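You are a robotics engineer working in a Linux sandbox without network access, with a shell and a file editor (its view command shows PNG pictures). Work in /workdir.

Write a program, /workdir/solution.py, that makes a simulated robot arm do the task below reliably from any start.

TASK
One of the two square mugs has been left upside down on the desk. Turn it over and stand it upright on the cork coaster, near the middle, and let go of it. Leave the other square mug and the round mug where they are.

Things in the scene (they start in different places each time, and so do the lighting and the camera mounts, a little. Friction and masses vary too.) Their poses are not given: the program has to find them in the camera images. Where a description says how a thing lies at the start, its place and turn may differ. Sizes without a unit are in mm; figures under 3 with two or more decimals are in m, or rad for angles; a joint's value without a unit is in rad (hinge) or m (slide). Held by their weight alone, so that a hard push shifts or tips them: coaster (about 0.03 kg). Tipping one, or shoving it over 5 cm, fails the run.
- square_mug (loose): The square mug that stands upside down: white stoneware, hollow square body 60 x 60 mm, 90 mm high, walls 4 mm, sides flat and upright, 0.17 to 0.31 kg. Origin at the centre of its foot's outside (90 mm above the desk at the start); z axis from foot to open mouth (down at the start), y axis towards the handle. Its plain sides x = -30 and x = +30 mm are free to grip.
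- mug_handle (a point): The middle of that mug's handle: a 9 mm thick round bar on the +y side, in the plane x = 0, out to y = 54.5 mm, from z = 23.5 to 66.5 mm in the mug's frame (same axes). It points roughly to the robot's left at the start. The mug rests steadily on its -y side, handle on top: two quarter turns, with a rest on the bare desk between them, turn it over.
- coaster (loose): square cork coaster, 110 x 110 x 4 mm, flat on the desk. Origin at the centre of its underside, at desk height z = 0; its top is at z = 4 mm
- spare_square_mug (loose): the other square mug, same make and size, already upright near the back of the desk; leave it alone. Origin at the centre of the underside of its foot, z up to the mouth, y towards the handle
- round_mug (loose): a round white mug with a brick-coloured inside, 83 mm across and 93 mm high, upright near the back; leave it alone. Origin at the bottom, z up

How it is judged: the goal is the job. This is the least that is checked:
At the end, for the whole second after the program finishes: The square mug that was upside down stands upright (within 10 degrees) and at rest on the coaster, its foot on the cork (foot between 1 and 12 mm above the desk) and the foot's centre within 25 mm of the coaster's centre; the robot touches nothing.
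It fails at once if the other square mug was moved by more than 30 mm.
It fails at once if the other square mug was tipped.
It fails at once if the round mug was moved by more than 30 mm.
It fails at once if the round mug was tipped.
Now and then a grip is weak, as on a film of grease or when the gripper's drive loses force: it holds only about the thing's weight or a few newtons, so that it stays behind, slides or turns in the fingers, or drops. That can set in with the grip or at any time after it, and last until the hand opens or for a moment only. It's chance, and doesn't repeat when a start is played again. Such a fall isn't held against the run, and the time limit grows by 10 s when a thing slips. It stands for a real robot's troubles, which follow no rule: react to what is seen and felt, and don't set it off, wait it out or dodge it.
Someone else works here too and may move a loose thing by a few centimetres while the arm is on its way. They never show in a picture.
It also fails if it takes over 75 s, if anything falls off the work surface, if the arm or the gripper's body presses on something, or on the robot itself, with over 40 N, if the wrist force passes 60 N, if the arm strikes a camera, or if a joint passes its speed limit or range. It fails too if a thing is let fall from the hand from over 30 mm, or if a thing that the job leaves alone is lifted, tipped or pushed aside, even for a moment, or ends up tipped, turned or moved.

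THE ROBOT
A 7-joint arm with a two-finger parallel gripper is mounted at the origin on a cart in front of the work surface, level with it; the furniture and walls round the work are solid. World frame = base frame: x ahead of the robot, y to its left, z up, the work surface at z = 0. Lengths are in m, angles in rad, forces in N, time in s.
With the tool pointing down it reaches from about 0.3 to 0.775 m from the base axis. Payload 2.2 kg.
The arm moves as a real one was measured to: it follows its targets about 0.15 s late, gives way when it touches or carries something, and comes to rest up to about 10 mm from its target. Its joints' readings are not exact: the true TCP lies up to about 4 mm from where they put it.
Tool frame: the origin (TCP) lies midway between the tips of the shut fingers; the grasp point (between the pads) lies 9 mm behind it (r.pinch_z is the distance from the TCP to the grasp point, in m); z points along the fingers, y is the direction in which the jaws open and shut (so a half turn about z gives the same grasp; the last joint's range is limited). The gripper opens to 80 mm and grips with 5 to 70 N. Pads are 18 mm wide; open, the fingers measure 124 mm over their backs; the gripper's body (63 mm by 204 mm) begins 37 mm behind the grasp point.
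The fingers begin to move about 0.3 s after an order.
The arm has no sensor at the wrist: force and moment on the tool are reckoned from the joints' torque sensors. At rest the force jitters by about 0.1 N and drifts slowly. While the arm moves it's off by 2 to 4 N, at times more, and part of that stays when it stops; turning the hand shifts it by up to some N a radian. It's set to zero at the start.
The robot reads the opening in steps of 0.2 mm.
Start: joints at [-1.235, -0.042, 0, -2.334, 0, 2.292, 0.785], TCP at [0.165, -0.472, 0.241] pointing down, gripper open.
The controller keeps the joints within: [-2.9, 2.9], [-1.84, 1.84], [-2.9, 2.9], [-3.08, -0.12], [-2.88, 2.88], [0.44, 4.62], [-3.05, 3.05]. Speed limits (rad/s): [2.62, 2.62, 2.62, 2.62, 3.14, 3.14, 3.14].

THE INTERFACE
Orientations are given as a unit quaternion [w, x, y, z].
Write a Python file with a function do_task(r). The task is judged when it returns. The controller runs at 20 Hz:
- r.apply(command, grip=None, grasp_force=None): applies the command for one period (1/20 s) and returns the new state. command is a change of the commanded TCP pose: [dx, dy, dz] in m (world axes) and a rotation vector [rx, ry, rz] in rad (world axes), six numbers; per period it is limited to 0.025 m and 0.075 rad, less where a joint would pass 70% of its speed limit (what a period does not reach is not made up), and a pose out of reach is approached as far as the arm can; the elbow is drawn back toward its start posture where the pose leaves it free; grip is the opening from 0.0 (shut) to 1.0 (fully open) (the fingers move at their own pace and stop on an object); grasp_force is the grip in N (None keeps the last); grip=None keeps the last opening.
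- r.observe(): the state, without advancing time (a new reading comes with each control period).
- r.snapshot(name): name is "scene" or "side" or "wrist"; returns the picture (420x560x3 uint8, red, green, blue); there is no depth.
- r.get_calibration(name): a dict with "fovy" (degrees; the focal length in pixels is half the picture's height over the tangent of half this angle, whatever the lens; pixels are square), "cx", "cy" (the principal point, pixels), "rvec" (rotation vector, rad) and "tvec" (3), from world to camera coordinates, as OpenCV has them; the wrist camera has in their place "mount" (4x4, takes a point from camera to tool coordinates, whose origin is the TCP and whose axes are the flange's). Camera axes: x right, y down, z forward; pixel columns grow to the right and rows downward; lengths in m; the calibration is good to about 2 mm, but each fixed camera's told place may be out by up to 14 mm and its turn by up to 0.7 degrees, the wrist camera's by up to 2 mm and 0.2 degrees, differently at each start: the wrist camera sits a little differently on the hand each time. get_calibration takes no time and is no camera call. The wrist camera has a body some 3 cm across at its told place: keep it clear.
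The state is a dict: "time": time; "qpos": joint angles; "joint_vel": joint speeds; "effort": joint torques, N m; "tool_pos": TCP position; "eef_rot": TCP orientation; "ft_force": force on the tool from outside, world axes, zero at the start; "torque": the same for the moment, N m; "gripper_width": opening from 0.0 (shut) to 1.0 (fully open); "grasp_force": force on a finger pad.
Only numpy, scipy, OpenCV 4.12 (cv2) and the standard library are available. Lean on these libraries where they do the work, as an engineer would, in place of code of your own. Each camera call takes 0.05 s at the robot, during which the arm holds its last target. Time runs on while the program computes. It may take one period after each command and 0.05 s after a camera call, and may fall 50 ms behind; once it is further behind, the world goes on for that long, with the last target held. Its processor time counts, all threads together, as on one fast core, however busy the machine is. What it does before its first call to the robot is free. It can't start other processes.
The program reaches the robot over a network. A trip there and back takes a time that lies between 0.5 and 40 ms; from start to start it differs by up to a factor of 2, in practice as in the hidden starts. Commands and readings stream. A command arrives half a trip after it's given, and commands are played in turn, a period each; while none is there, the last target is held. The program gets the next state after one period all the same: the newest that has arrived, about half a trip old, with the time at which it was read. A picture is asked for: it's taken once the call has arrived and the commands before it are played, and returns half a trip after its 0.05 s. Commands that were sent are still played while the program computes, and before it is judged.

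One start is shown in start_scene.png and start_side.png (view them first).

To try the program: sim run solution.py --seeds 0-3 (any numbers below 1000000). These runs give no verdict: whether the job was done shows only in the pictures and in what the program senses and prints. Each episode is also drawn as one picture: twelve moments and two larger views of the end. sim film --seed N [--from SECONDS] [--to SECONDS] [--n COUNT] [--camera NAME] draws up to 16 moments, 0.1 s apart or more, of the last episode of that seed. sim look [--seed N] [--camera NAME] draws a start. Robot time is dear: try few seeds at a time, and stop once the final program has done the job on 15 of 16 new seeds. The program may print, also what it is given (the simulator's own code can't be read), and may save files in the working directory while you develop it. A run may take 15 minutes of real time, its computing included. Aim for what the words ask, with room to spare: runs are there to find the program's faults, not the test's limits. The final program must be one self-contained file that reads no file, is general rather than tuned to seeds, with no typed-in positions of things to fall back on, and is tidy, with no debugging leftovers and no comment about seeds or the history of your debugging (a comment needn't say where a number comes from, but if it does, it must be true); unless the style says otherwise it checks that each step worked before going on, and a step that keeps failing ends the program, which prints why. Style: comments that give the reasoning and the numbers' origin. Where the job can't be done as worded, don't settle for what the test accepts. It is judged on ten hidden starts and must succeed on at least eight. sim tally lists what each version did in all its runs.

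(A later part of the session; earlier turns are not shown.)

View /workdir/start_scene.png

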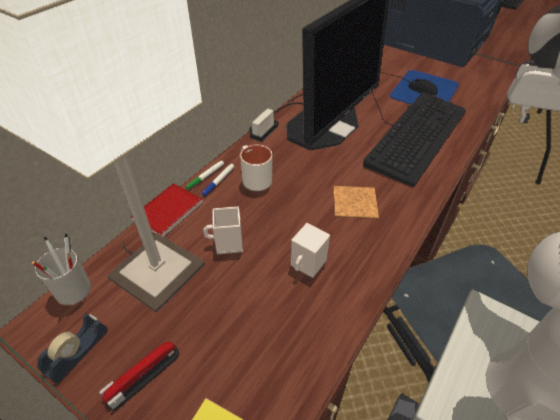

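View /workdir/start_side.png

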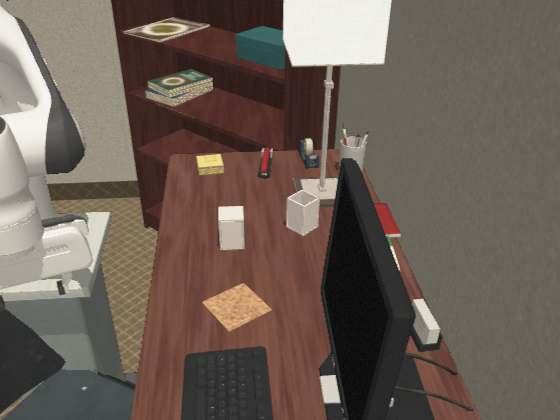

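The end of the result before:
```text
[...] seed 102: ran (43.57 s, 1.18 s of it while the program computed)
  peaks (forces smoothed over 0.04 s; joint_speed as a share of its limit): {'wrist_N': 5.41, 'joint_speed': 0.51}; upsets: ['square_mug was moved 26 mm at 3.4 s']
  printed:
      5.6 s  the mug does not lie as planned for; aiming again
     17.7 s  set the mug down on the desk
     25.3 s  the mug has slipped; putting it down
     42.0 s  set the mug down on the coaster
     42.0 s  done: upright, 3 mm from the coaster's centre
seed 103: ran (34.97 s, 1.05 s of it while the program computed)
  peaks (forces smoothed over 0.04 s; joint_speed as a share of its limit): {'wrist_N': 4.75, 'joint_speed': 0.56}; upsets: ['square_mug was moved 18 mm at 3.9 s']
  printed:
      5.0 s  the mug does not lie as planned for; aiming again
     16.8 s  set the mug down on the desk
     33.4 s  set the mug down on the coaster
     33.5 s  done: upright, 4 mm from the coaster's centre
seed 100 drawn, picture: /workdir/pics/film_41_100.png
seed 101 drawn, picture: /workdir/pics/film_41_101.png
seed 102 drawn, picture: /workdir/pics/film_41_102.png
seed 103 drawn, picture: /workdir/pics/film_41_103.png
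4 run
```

```bash
cd /workdir && cat > dev/ends.py <<'E'
import sys,cv2,glob,numpy as np
rows=[]
for s in sys.argv[1:]:
    f=sorted(glob.glob('pics/film_*_%s.png'%s),key=lambda p:int(p.split('_')[1]))[-1];im=cv2.imread(f)
    a=cv2.resize(im[:225,:300],(400,300));b=cv2.resize(im[450:675,900:],(400,300));c=cv2.resize(im[675:],(800,300),interpolation=cv2.INTER_AREA)
    r=np.hstack([a,b,c]);cv2.putText(r,s,(5,290),0,1,(0,255,255),2);rows.append(r)
cv2.imwrite('pics/ends.png',np.vstack(rows))
E
python3 dev/ends.py 100 101 102 103
```

View /workdir/pics/ends.png

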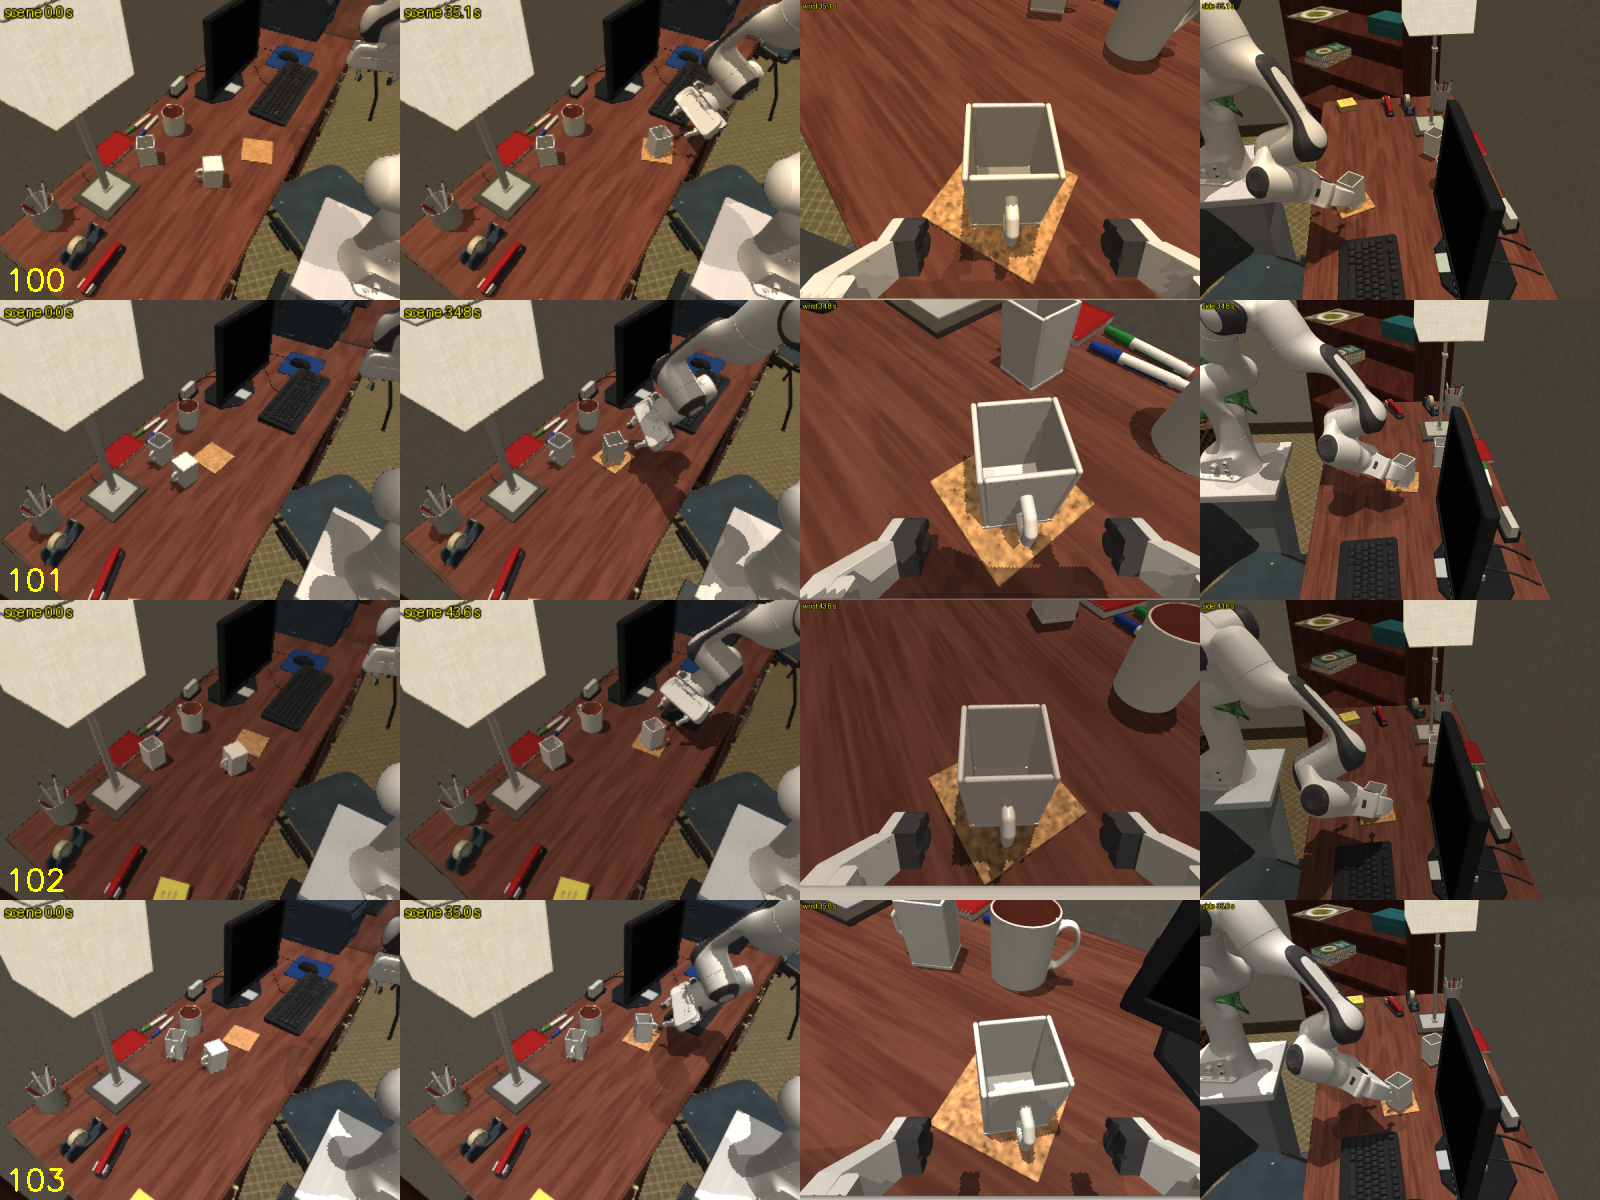

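```bash
cd /workdir && sim run solution.py --seeds 104-107 && python3 dev/ends.py 104 105 106 107
```

View /workdir/pics/ends.png

```text
seed 104: ran (37.11 s, 0.48 s of it while the program computed)
  peaks (forces smoothed over 0.04 s; joint_speed as a share of its limit): {'wrist_N': 7.53, 'joint_speed': 0.51}
  printed:
     17.2 s  set the mug down on the desk
     35.6 s  set the mug down on the coaster
     35.7 s  done: upright, 0 mm from the coaster's centre
seed 105: ran (37.33 s, 0.85 s of it while the program computed)
  peaks (forces smoothed over 0.04 s; joint_speed as a share of its limit): {'wrist_N': 5.76, 'joint_speed': 0.51}; upsets: ['square_mug was moved 29 mm at 3.5 s']
  printed:
      5.7 s  the mug does not lie as planned for; aiming again
     17.6 s  set the mug down on the desk
     35.6 s  set the mug down on the coaster
     35.6 s  done: upright, 3 mm from the coaster's centre
seed 106: ran (35.03 s, 0.62 s of it while the program computed)
  peaks (forces smoothed over 0.04 s; joint_speed as a share of its limit): {'wrist_N': 5.43, 'joint_speed': 0.5}
  printed:
     16.2 s  set the mug down on the desk
     33.5 s  set the mug down on the coaster
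     33.6 s  done: upright, 2 mm from the coaster's centre
seed 107: ran (40.82 s, 1.0 s of it while the program computed)
  peaks (forces smoothed over 0.04 s; joint_speed as a share of its limit): {'wrist_N': 6.92, 'joint_speed': 0.51}
  printed:
      9.7 s  the fingers are not lined up; aiming again
     21.6 s  set the mug down on the desk
     39.2 s  set the mug down on the coaster
     39.3 s  done: upright, 0 mm from the coaster's centre
seed 104 drawn, picture: /workdir/pics/film_45_104.png
seed 105 drawn, picture: /workdir/pics/film_45_105.png
seed 106 drawn, picture: /workdir/pics/film_45_106.png
seed 107 drawn, picture: /workdir/pics/film_45_107.png
4 run
```

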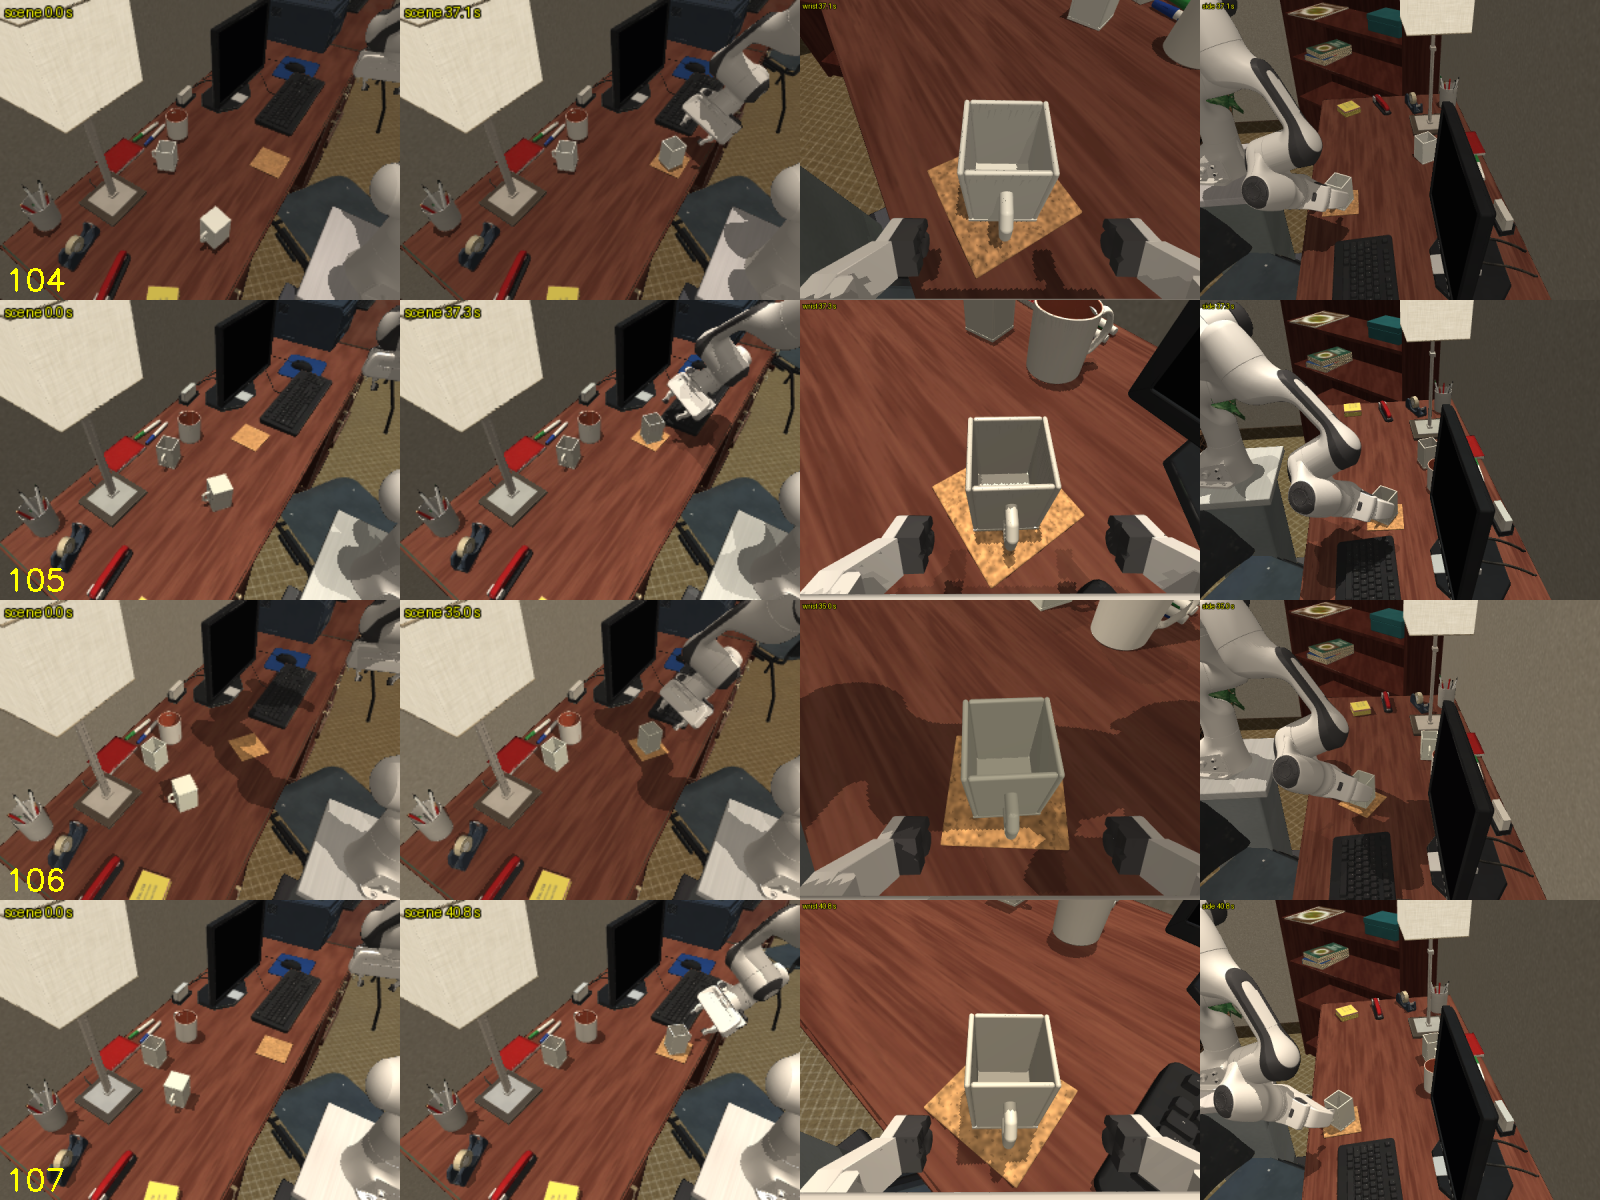

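```bash
cd /workdir && sim film --seed 107 --from 5.5 --to 13 --n 16 --camera wrist; sim run solution.py --seeds 108-111 && python3 dev/ends.py 108 109 110 111
```

View /workdir/pics/ends.png

```text
picture: /workdir/pics/part_2_107.png
seed 108: ran (44.15 s, 1.01 s of it while the program computed)
  peaks (forces smoothed over 0.04 s; joint_speed as a share of its limit): {'wrist_N': 7.14, 'joint_speed': 0.51}; upsets: ['square_mug was moved 27 mm at 3.5 s']
  printed:
      5.6 s  the mug does not lie as planned for; aiming again
     16.6 s  set the mug down on the desk
     24.3 s  the mug has slipped; putting it down
     42.6 s  set the mug down on the coaster
     42.7 s  done: upright, 1 mm from the coaster's centre
seed 109: ran (46.2 s, 1.42 s of it while the program computed)
  peaks (forces smoothed over 0.04 s; joint_speed as a share of its limit): {'wrist_N': 7.13, 'joint_speed': 0.52}
  printed:
     14.8 s  set the mug down on the desk
     27.9 s  set the mug down on the desk
     44.7 s  set the mug down on the coaster
     44.8 s  done: upright, 2 mm from the coaster's centre
seed 110: ran (44.91 s, 1.06 s of it while the program computed)
  peaks (forces smoothed over 0.04 s; joint_speed as a share of its limit): {'wrist_N': 7.97, 'joint_speed': 0.54}
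  printed:
     14.3 s  set the mug down on the desk
     26.9 s  set the mug down on the desk
     43.3 s  set the mug down on the coaster
     43.4 s  done: upright, 0 mm from the coaster's centre
seed 111: ran (34.07 s, 0.9 s of it while the program computed)
  peaks (forces smoothed over 0.04 s; joint_speed as a share of its limit): {'wrist_N': 7.37, 'joint_speed': 0.51}
  printed:
     16.1 s  set the mug down on the desk
     32.4 s  set the mug down on the coaster
     32.5 s  done: upright, 1 mm from the coaster's centre
seed 108 drawn, picture: /workdir/pics/film_49_108.png
seed 109 drawn, picture: /workdir/pics/film_49_109.png
seed 110 drawn, picture: /workdir/pics/film_49_110.png
seed 111 drawn, picture: /workdir/pics/film_49_111.png
4 run
```

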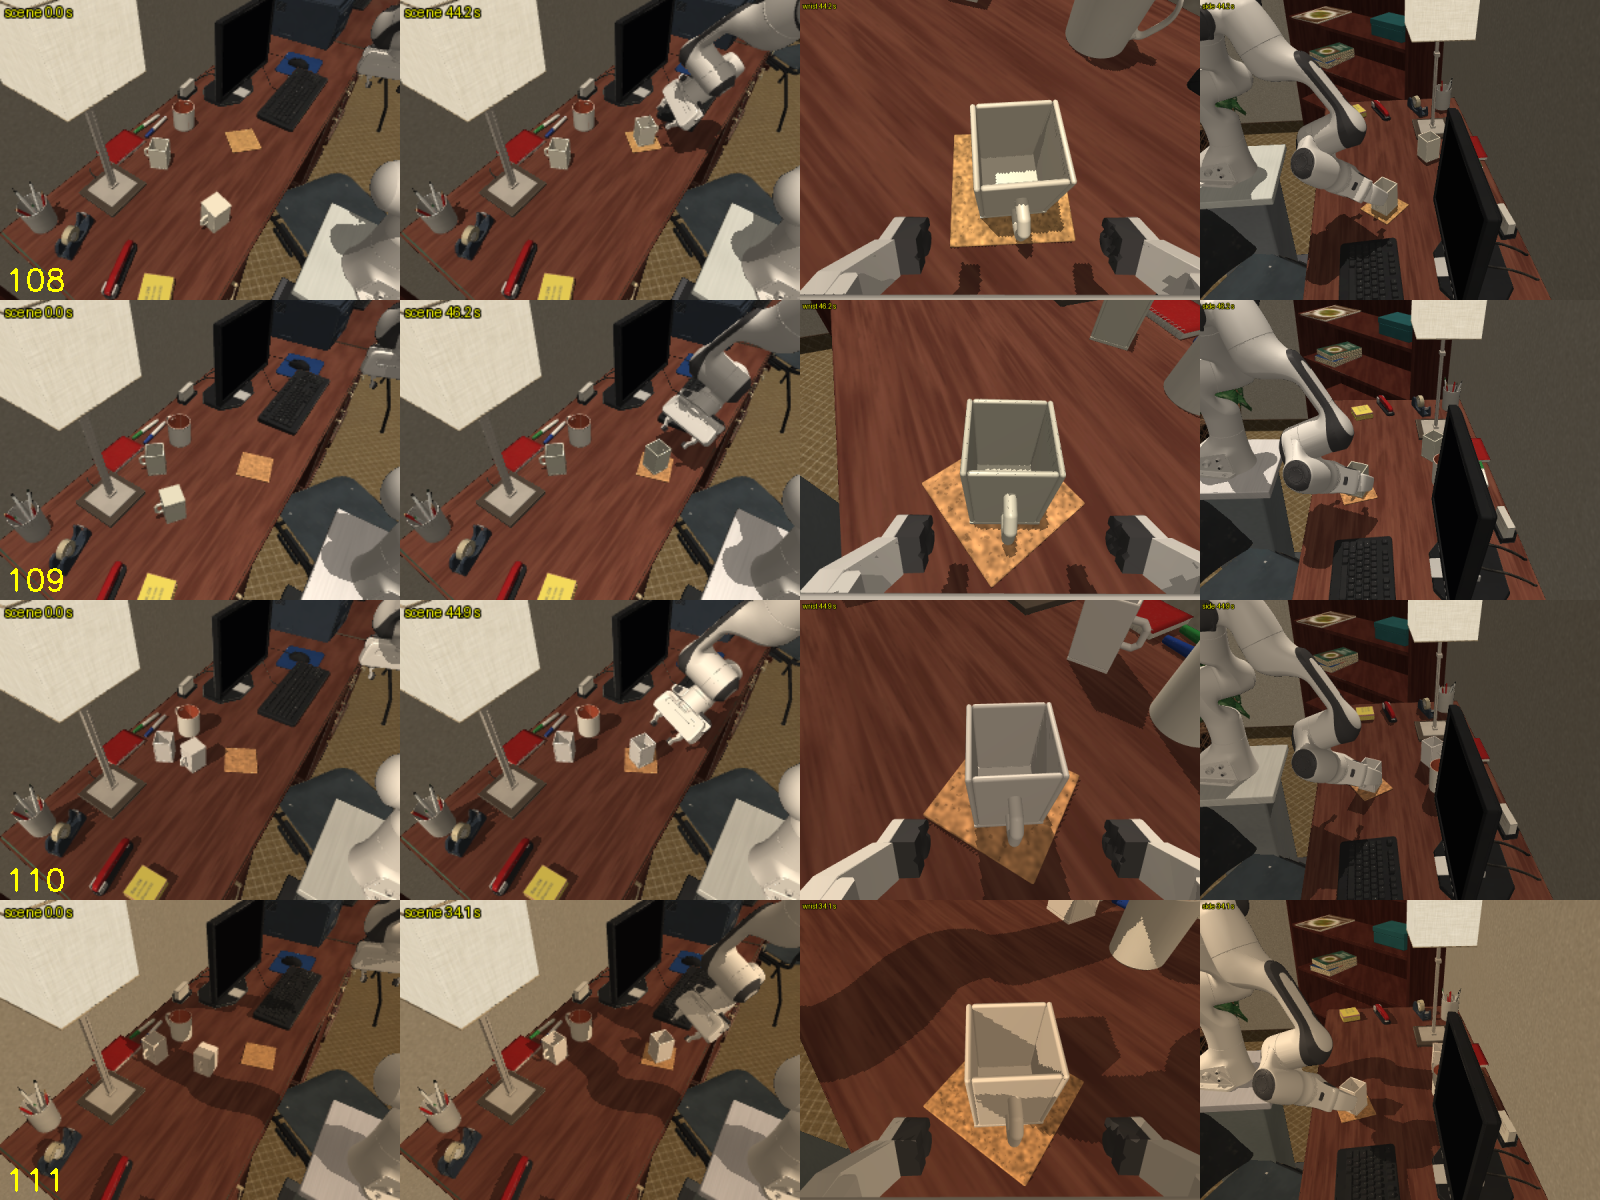

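View /workdir/pics/part_2_107.png

```bash
cd /workdir && sim run solution.py --seeds 112-115 && python3 dev/ends.py 112 113 114 115
```

View /workdir/pics/ends.png

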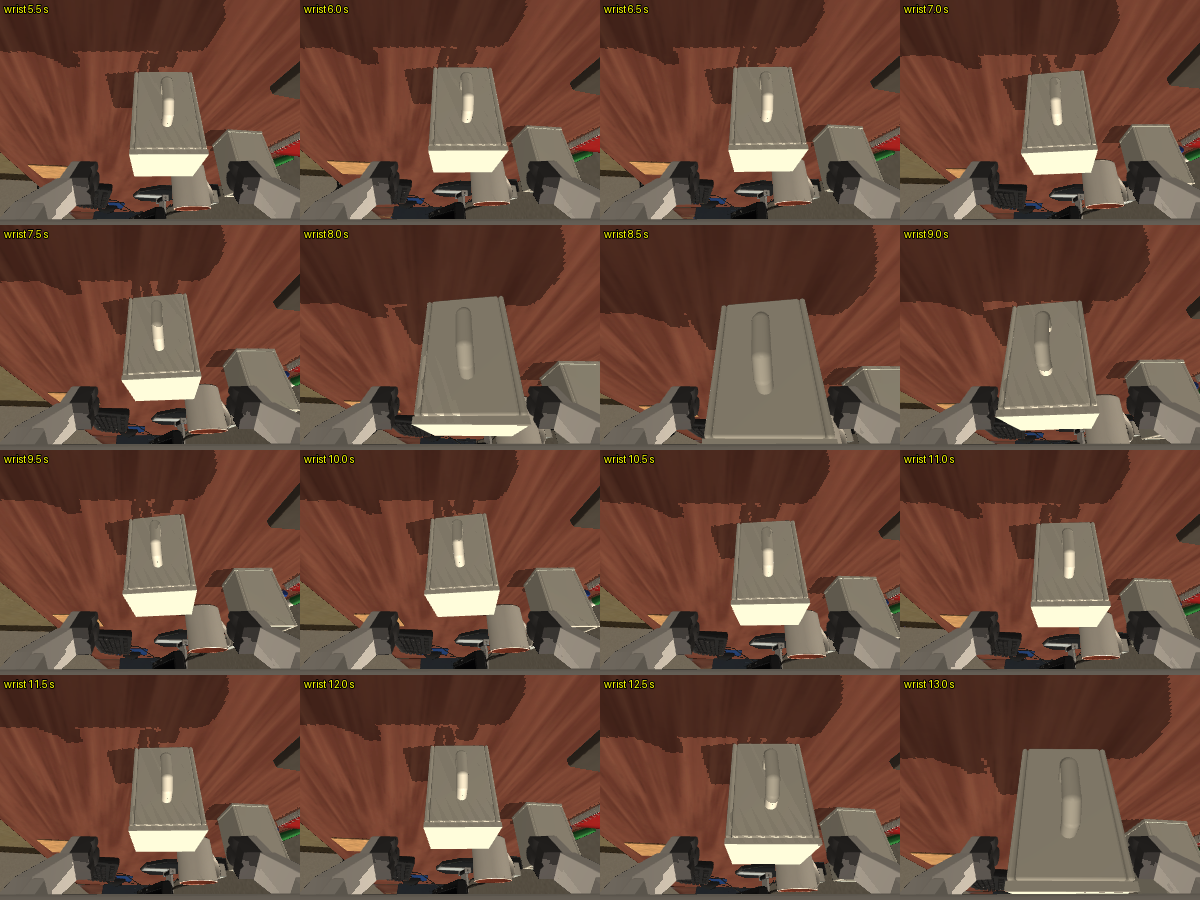

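```text
seed 112: ran (35.84 s, 0.62 s of it while the program computed)
  peaks (forces smoothed over 0.04 s; joint_speed as a share of its limit): {'wrist_N': 6.62, 'joint_speed': 0.51}
  printed:
     16.3 s  set the mug down on the desk
     34.3 s  set the mug down on the coaster
     34.4 s  done: upright, 4 mm from the coaster's centre
seed 113: ran (35.11 s, 0.88 s of it while the program computed)
  peaks (forces smoothed over 0.04 s; joint_speed as a share of its limit): {'wrist_N': 6.41, 'joint_speed': 0.52}
  printed:
     16.6 s  set the mug down on the desk
     33.6 s  set the mug down on the coaster
     33.6 s  done: upright, 0 mm from the coaster's centre
seed 114: ran (34.37 s, 0.68 s of it while the program computed)
  peaks (forces smoothed over 0.04 s; joint_speed as a share of its limit): {'wrist_N': 7.07, 'joint_speed': 0.53}
  printed:
     16.1 s  set the mug down on the desk
     32.9 s  set the mug down on the coaster
     32.9 s  done: upright, 1 mm from the coaster's centre
seed 115: ran (35.43 s, 0.88 s of it while the program computed)
  peaks (forces smoothed over 0.04 s; joint_speed as a share of its limit): {'wrist_N': 7.04, 'joint_speed': 0.51}
  printed:
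     16.3 s  set the mug down on the desk
     33.9 s  set the mug down on the coaster
     34.0 s  done: upright, 1 mm from the coaster's centre
seed 112 drawn, picture: /workdir/pics/film_53_112.png
seed 113 drawn, picture: /workdir/pics/film_53_113.png
seed 114 drawn, picture: /workdir/pics/film_53_114.png
seed 115 drawn, picture: /workdir/pics/film_53_115.png
4 run
```

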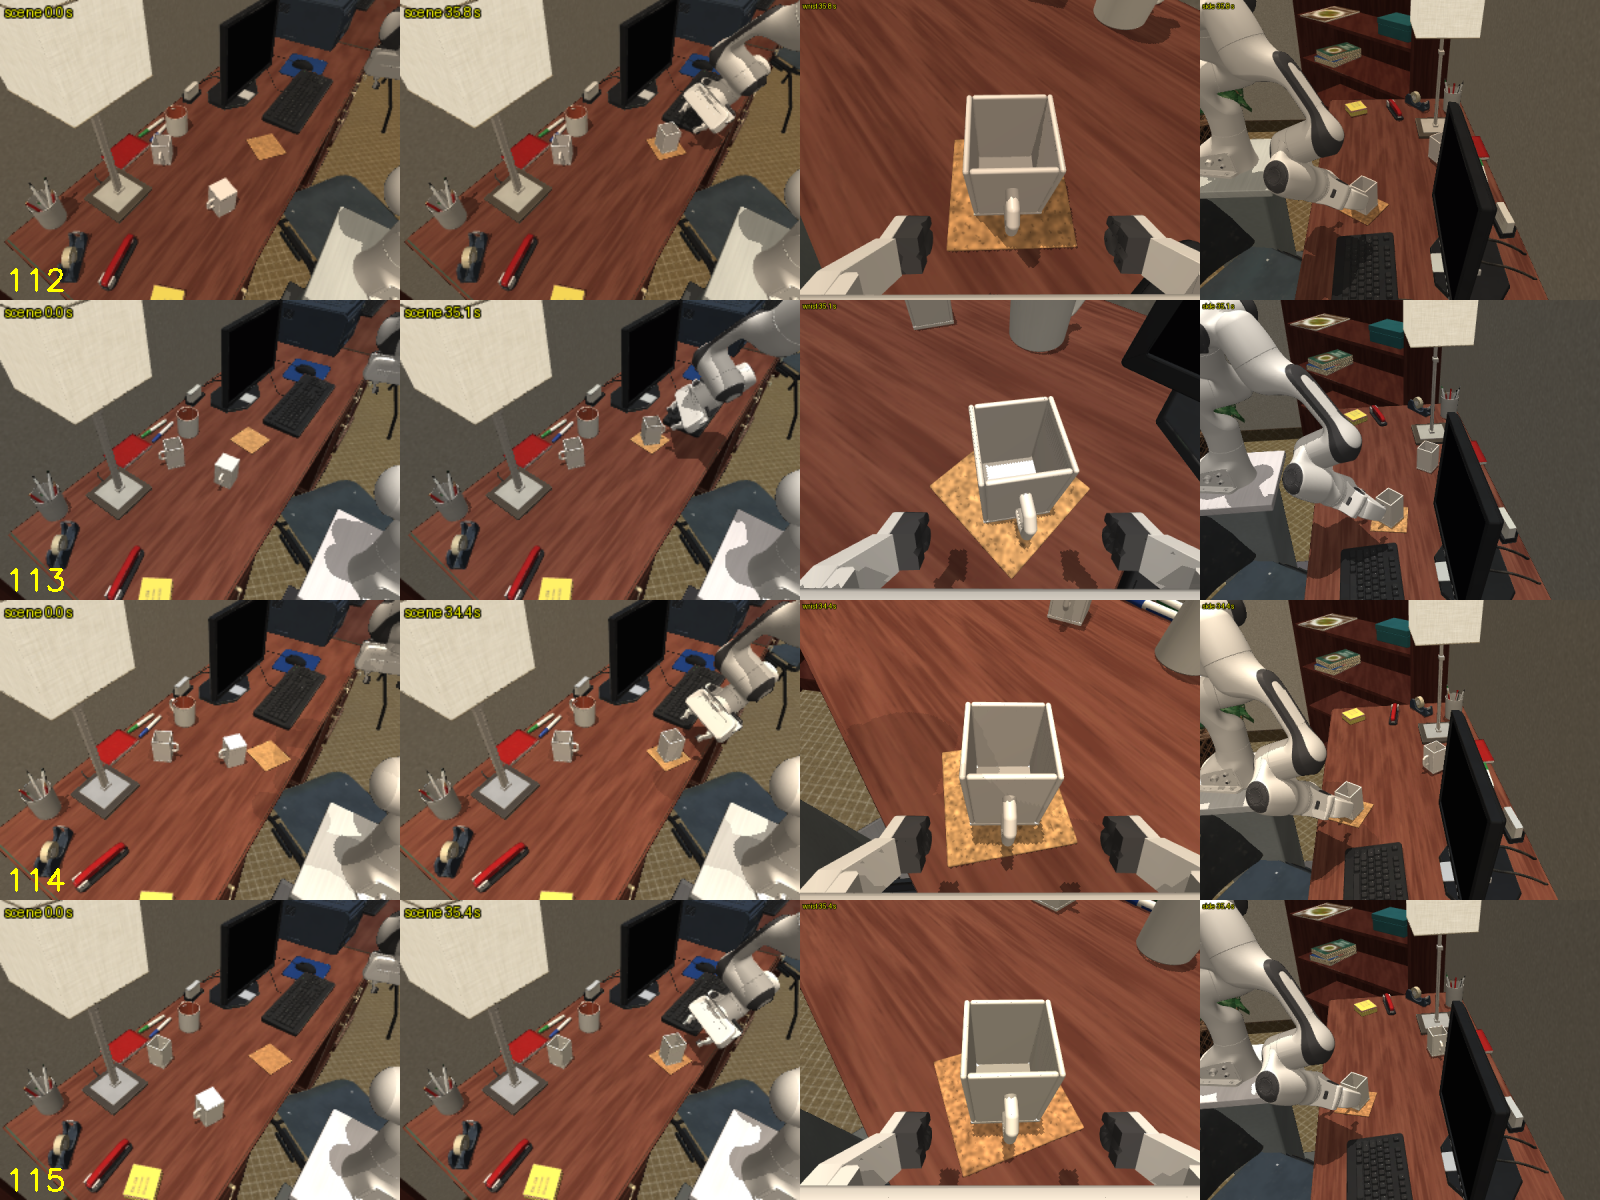

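```bash
cd /workdir && md5sum solution.py && sim tally
```

```text
54bc6353a3d8e2cc0acc5ef15556cbe2  solution.py
version 1, dev/probe0.py: 1 runs, on seeds 0; peak wrist force 0 N, highest fall 0 mm, largest shift of a thing to be left alone 0 mm
version 2, dev/probe1.py: 1 runs, on seeds 0; peak wrist force 4 N, highest fall 0 mm, largest shift of a thing to be left alone 0 mm
version 3, dev/probe2.py: 9 runs, on seeds 10-14,20-23; peak wrist force 1 N, highest fall 0 mm, largest shift of a thing to be left alone 0 mm
version 4, dev/rec.py: 11 runs, on seeds 0-4,10-15; peak wrist force 10 N, highest fall 0 mm, largest shift of a thing to be left alone 0 mm
version 5, dev/f_a.py: 1 runs, on seeds 5; peak wrist force 8 N, highest fall 34 mm, largest shift of a thing to be left alone 0 mm
version 6, dev/f_a.py: 1 runs, on seeds 6; peak wrist force 7 N, highest fall 0 mm, largest shift of a thing to be left alone 0 mm
version 7, dev/f_a.py: 2 runs, on seeds 15; peak wrist force 26 N, highest fall 20 mm, largest shift of a thing to be left alone 0 mm
version 8, dev/rec.py: 9 runs, on seeds 15-22; peak wrist force 16 N, highest fall 1 mm, largest shift of a thing to be left alone 0 mm
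version 9, dev/f_b.py: 2 runs, on seeds 23-24; peak wrist force 7 N, highest fall 0 mm, largest shift of a thing to be left alone 0 mm
version 10, solution.py as it stands: 16 runs, on seeds 100-115; peak wrist force 8 N, highest fall 0 mm, largest shift of a thing to be left alone 0 mm
```

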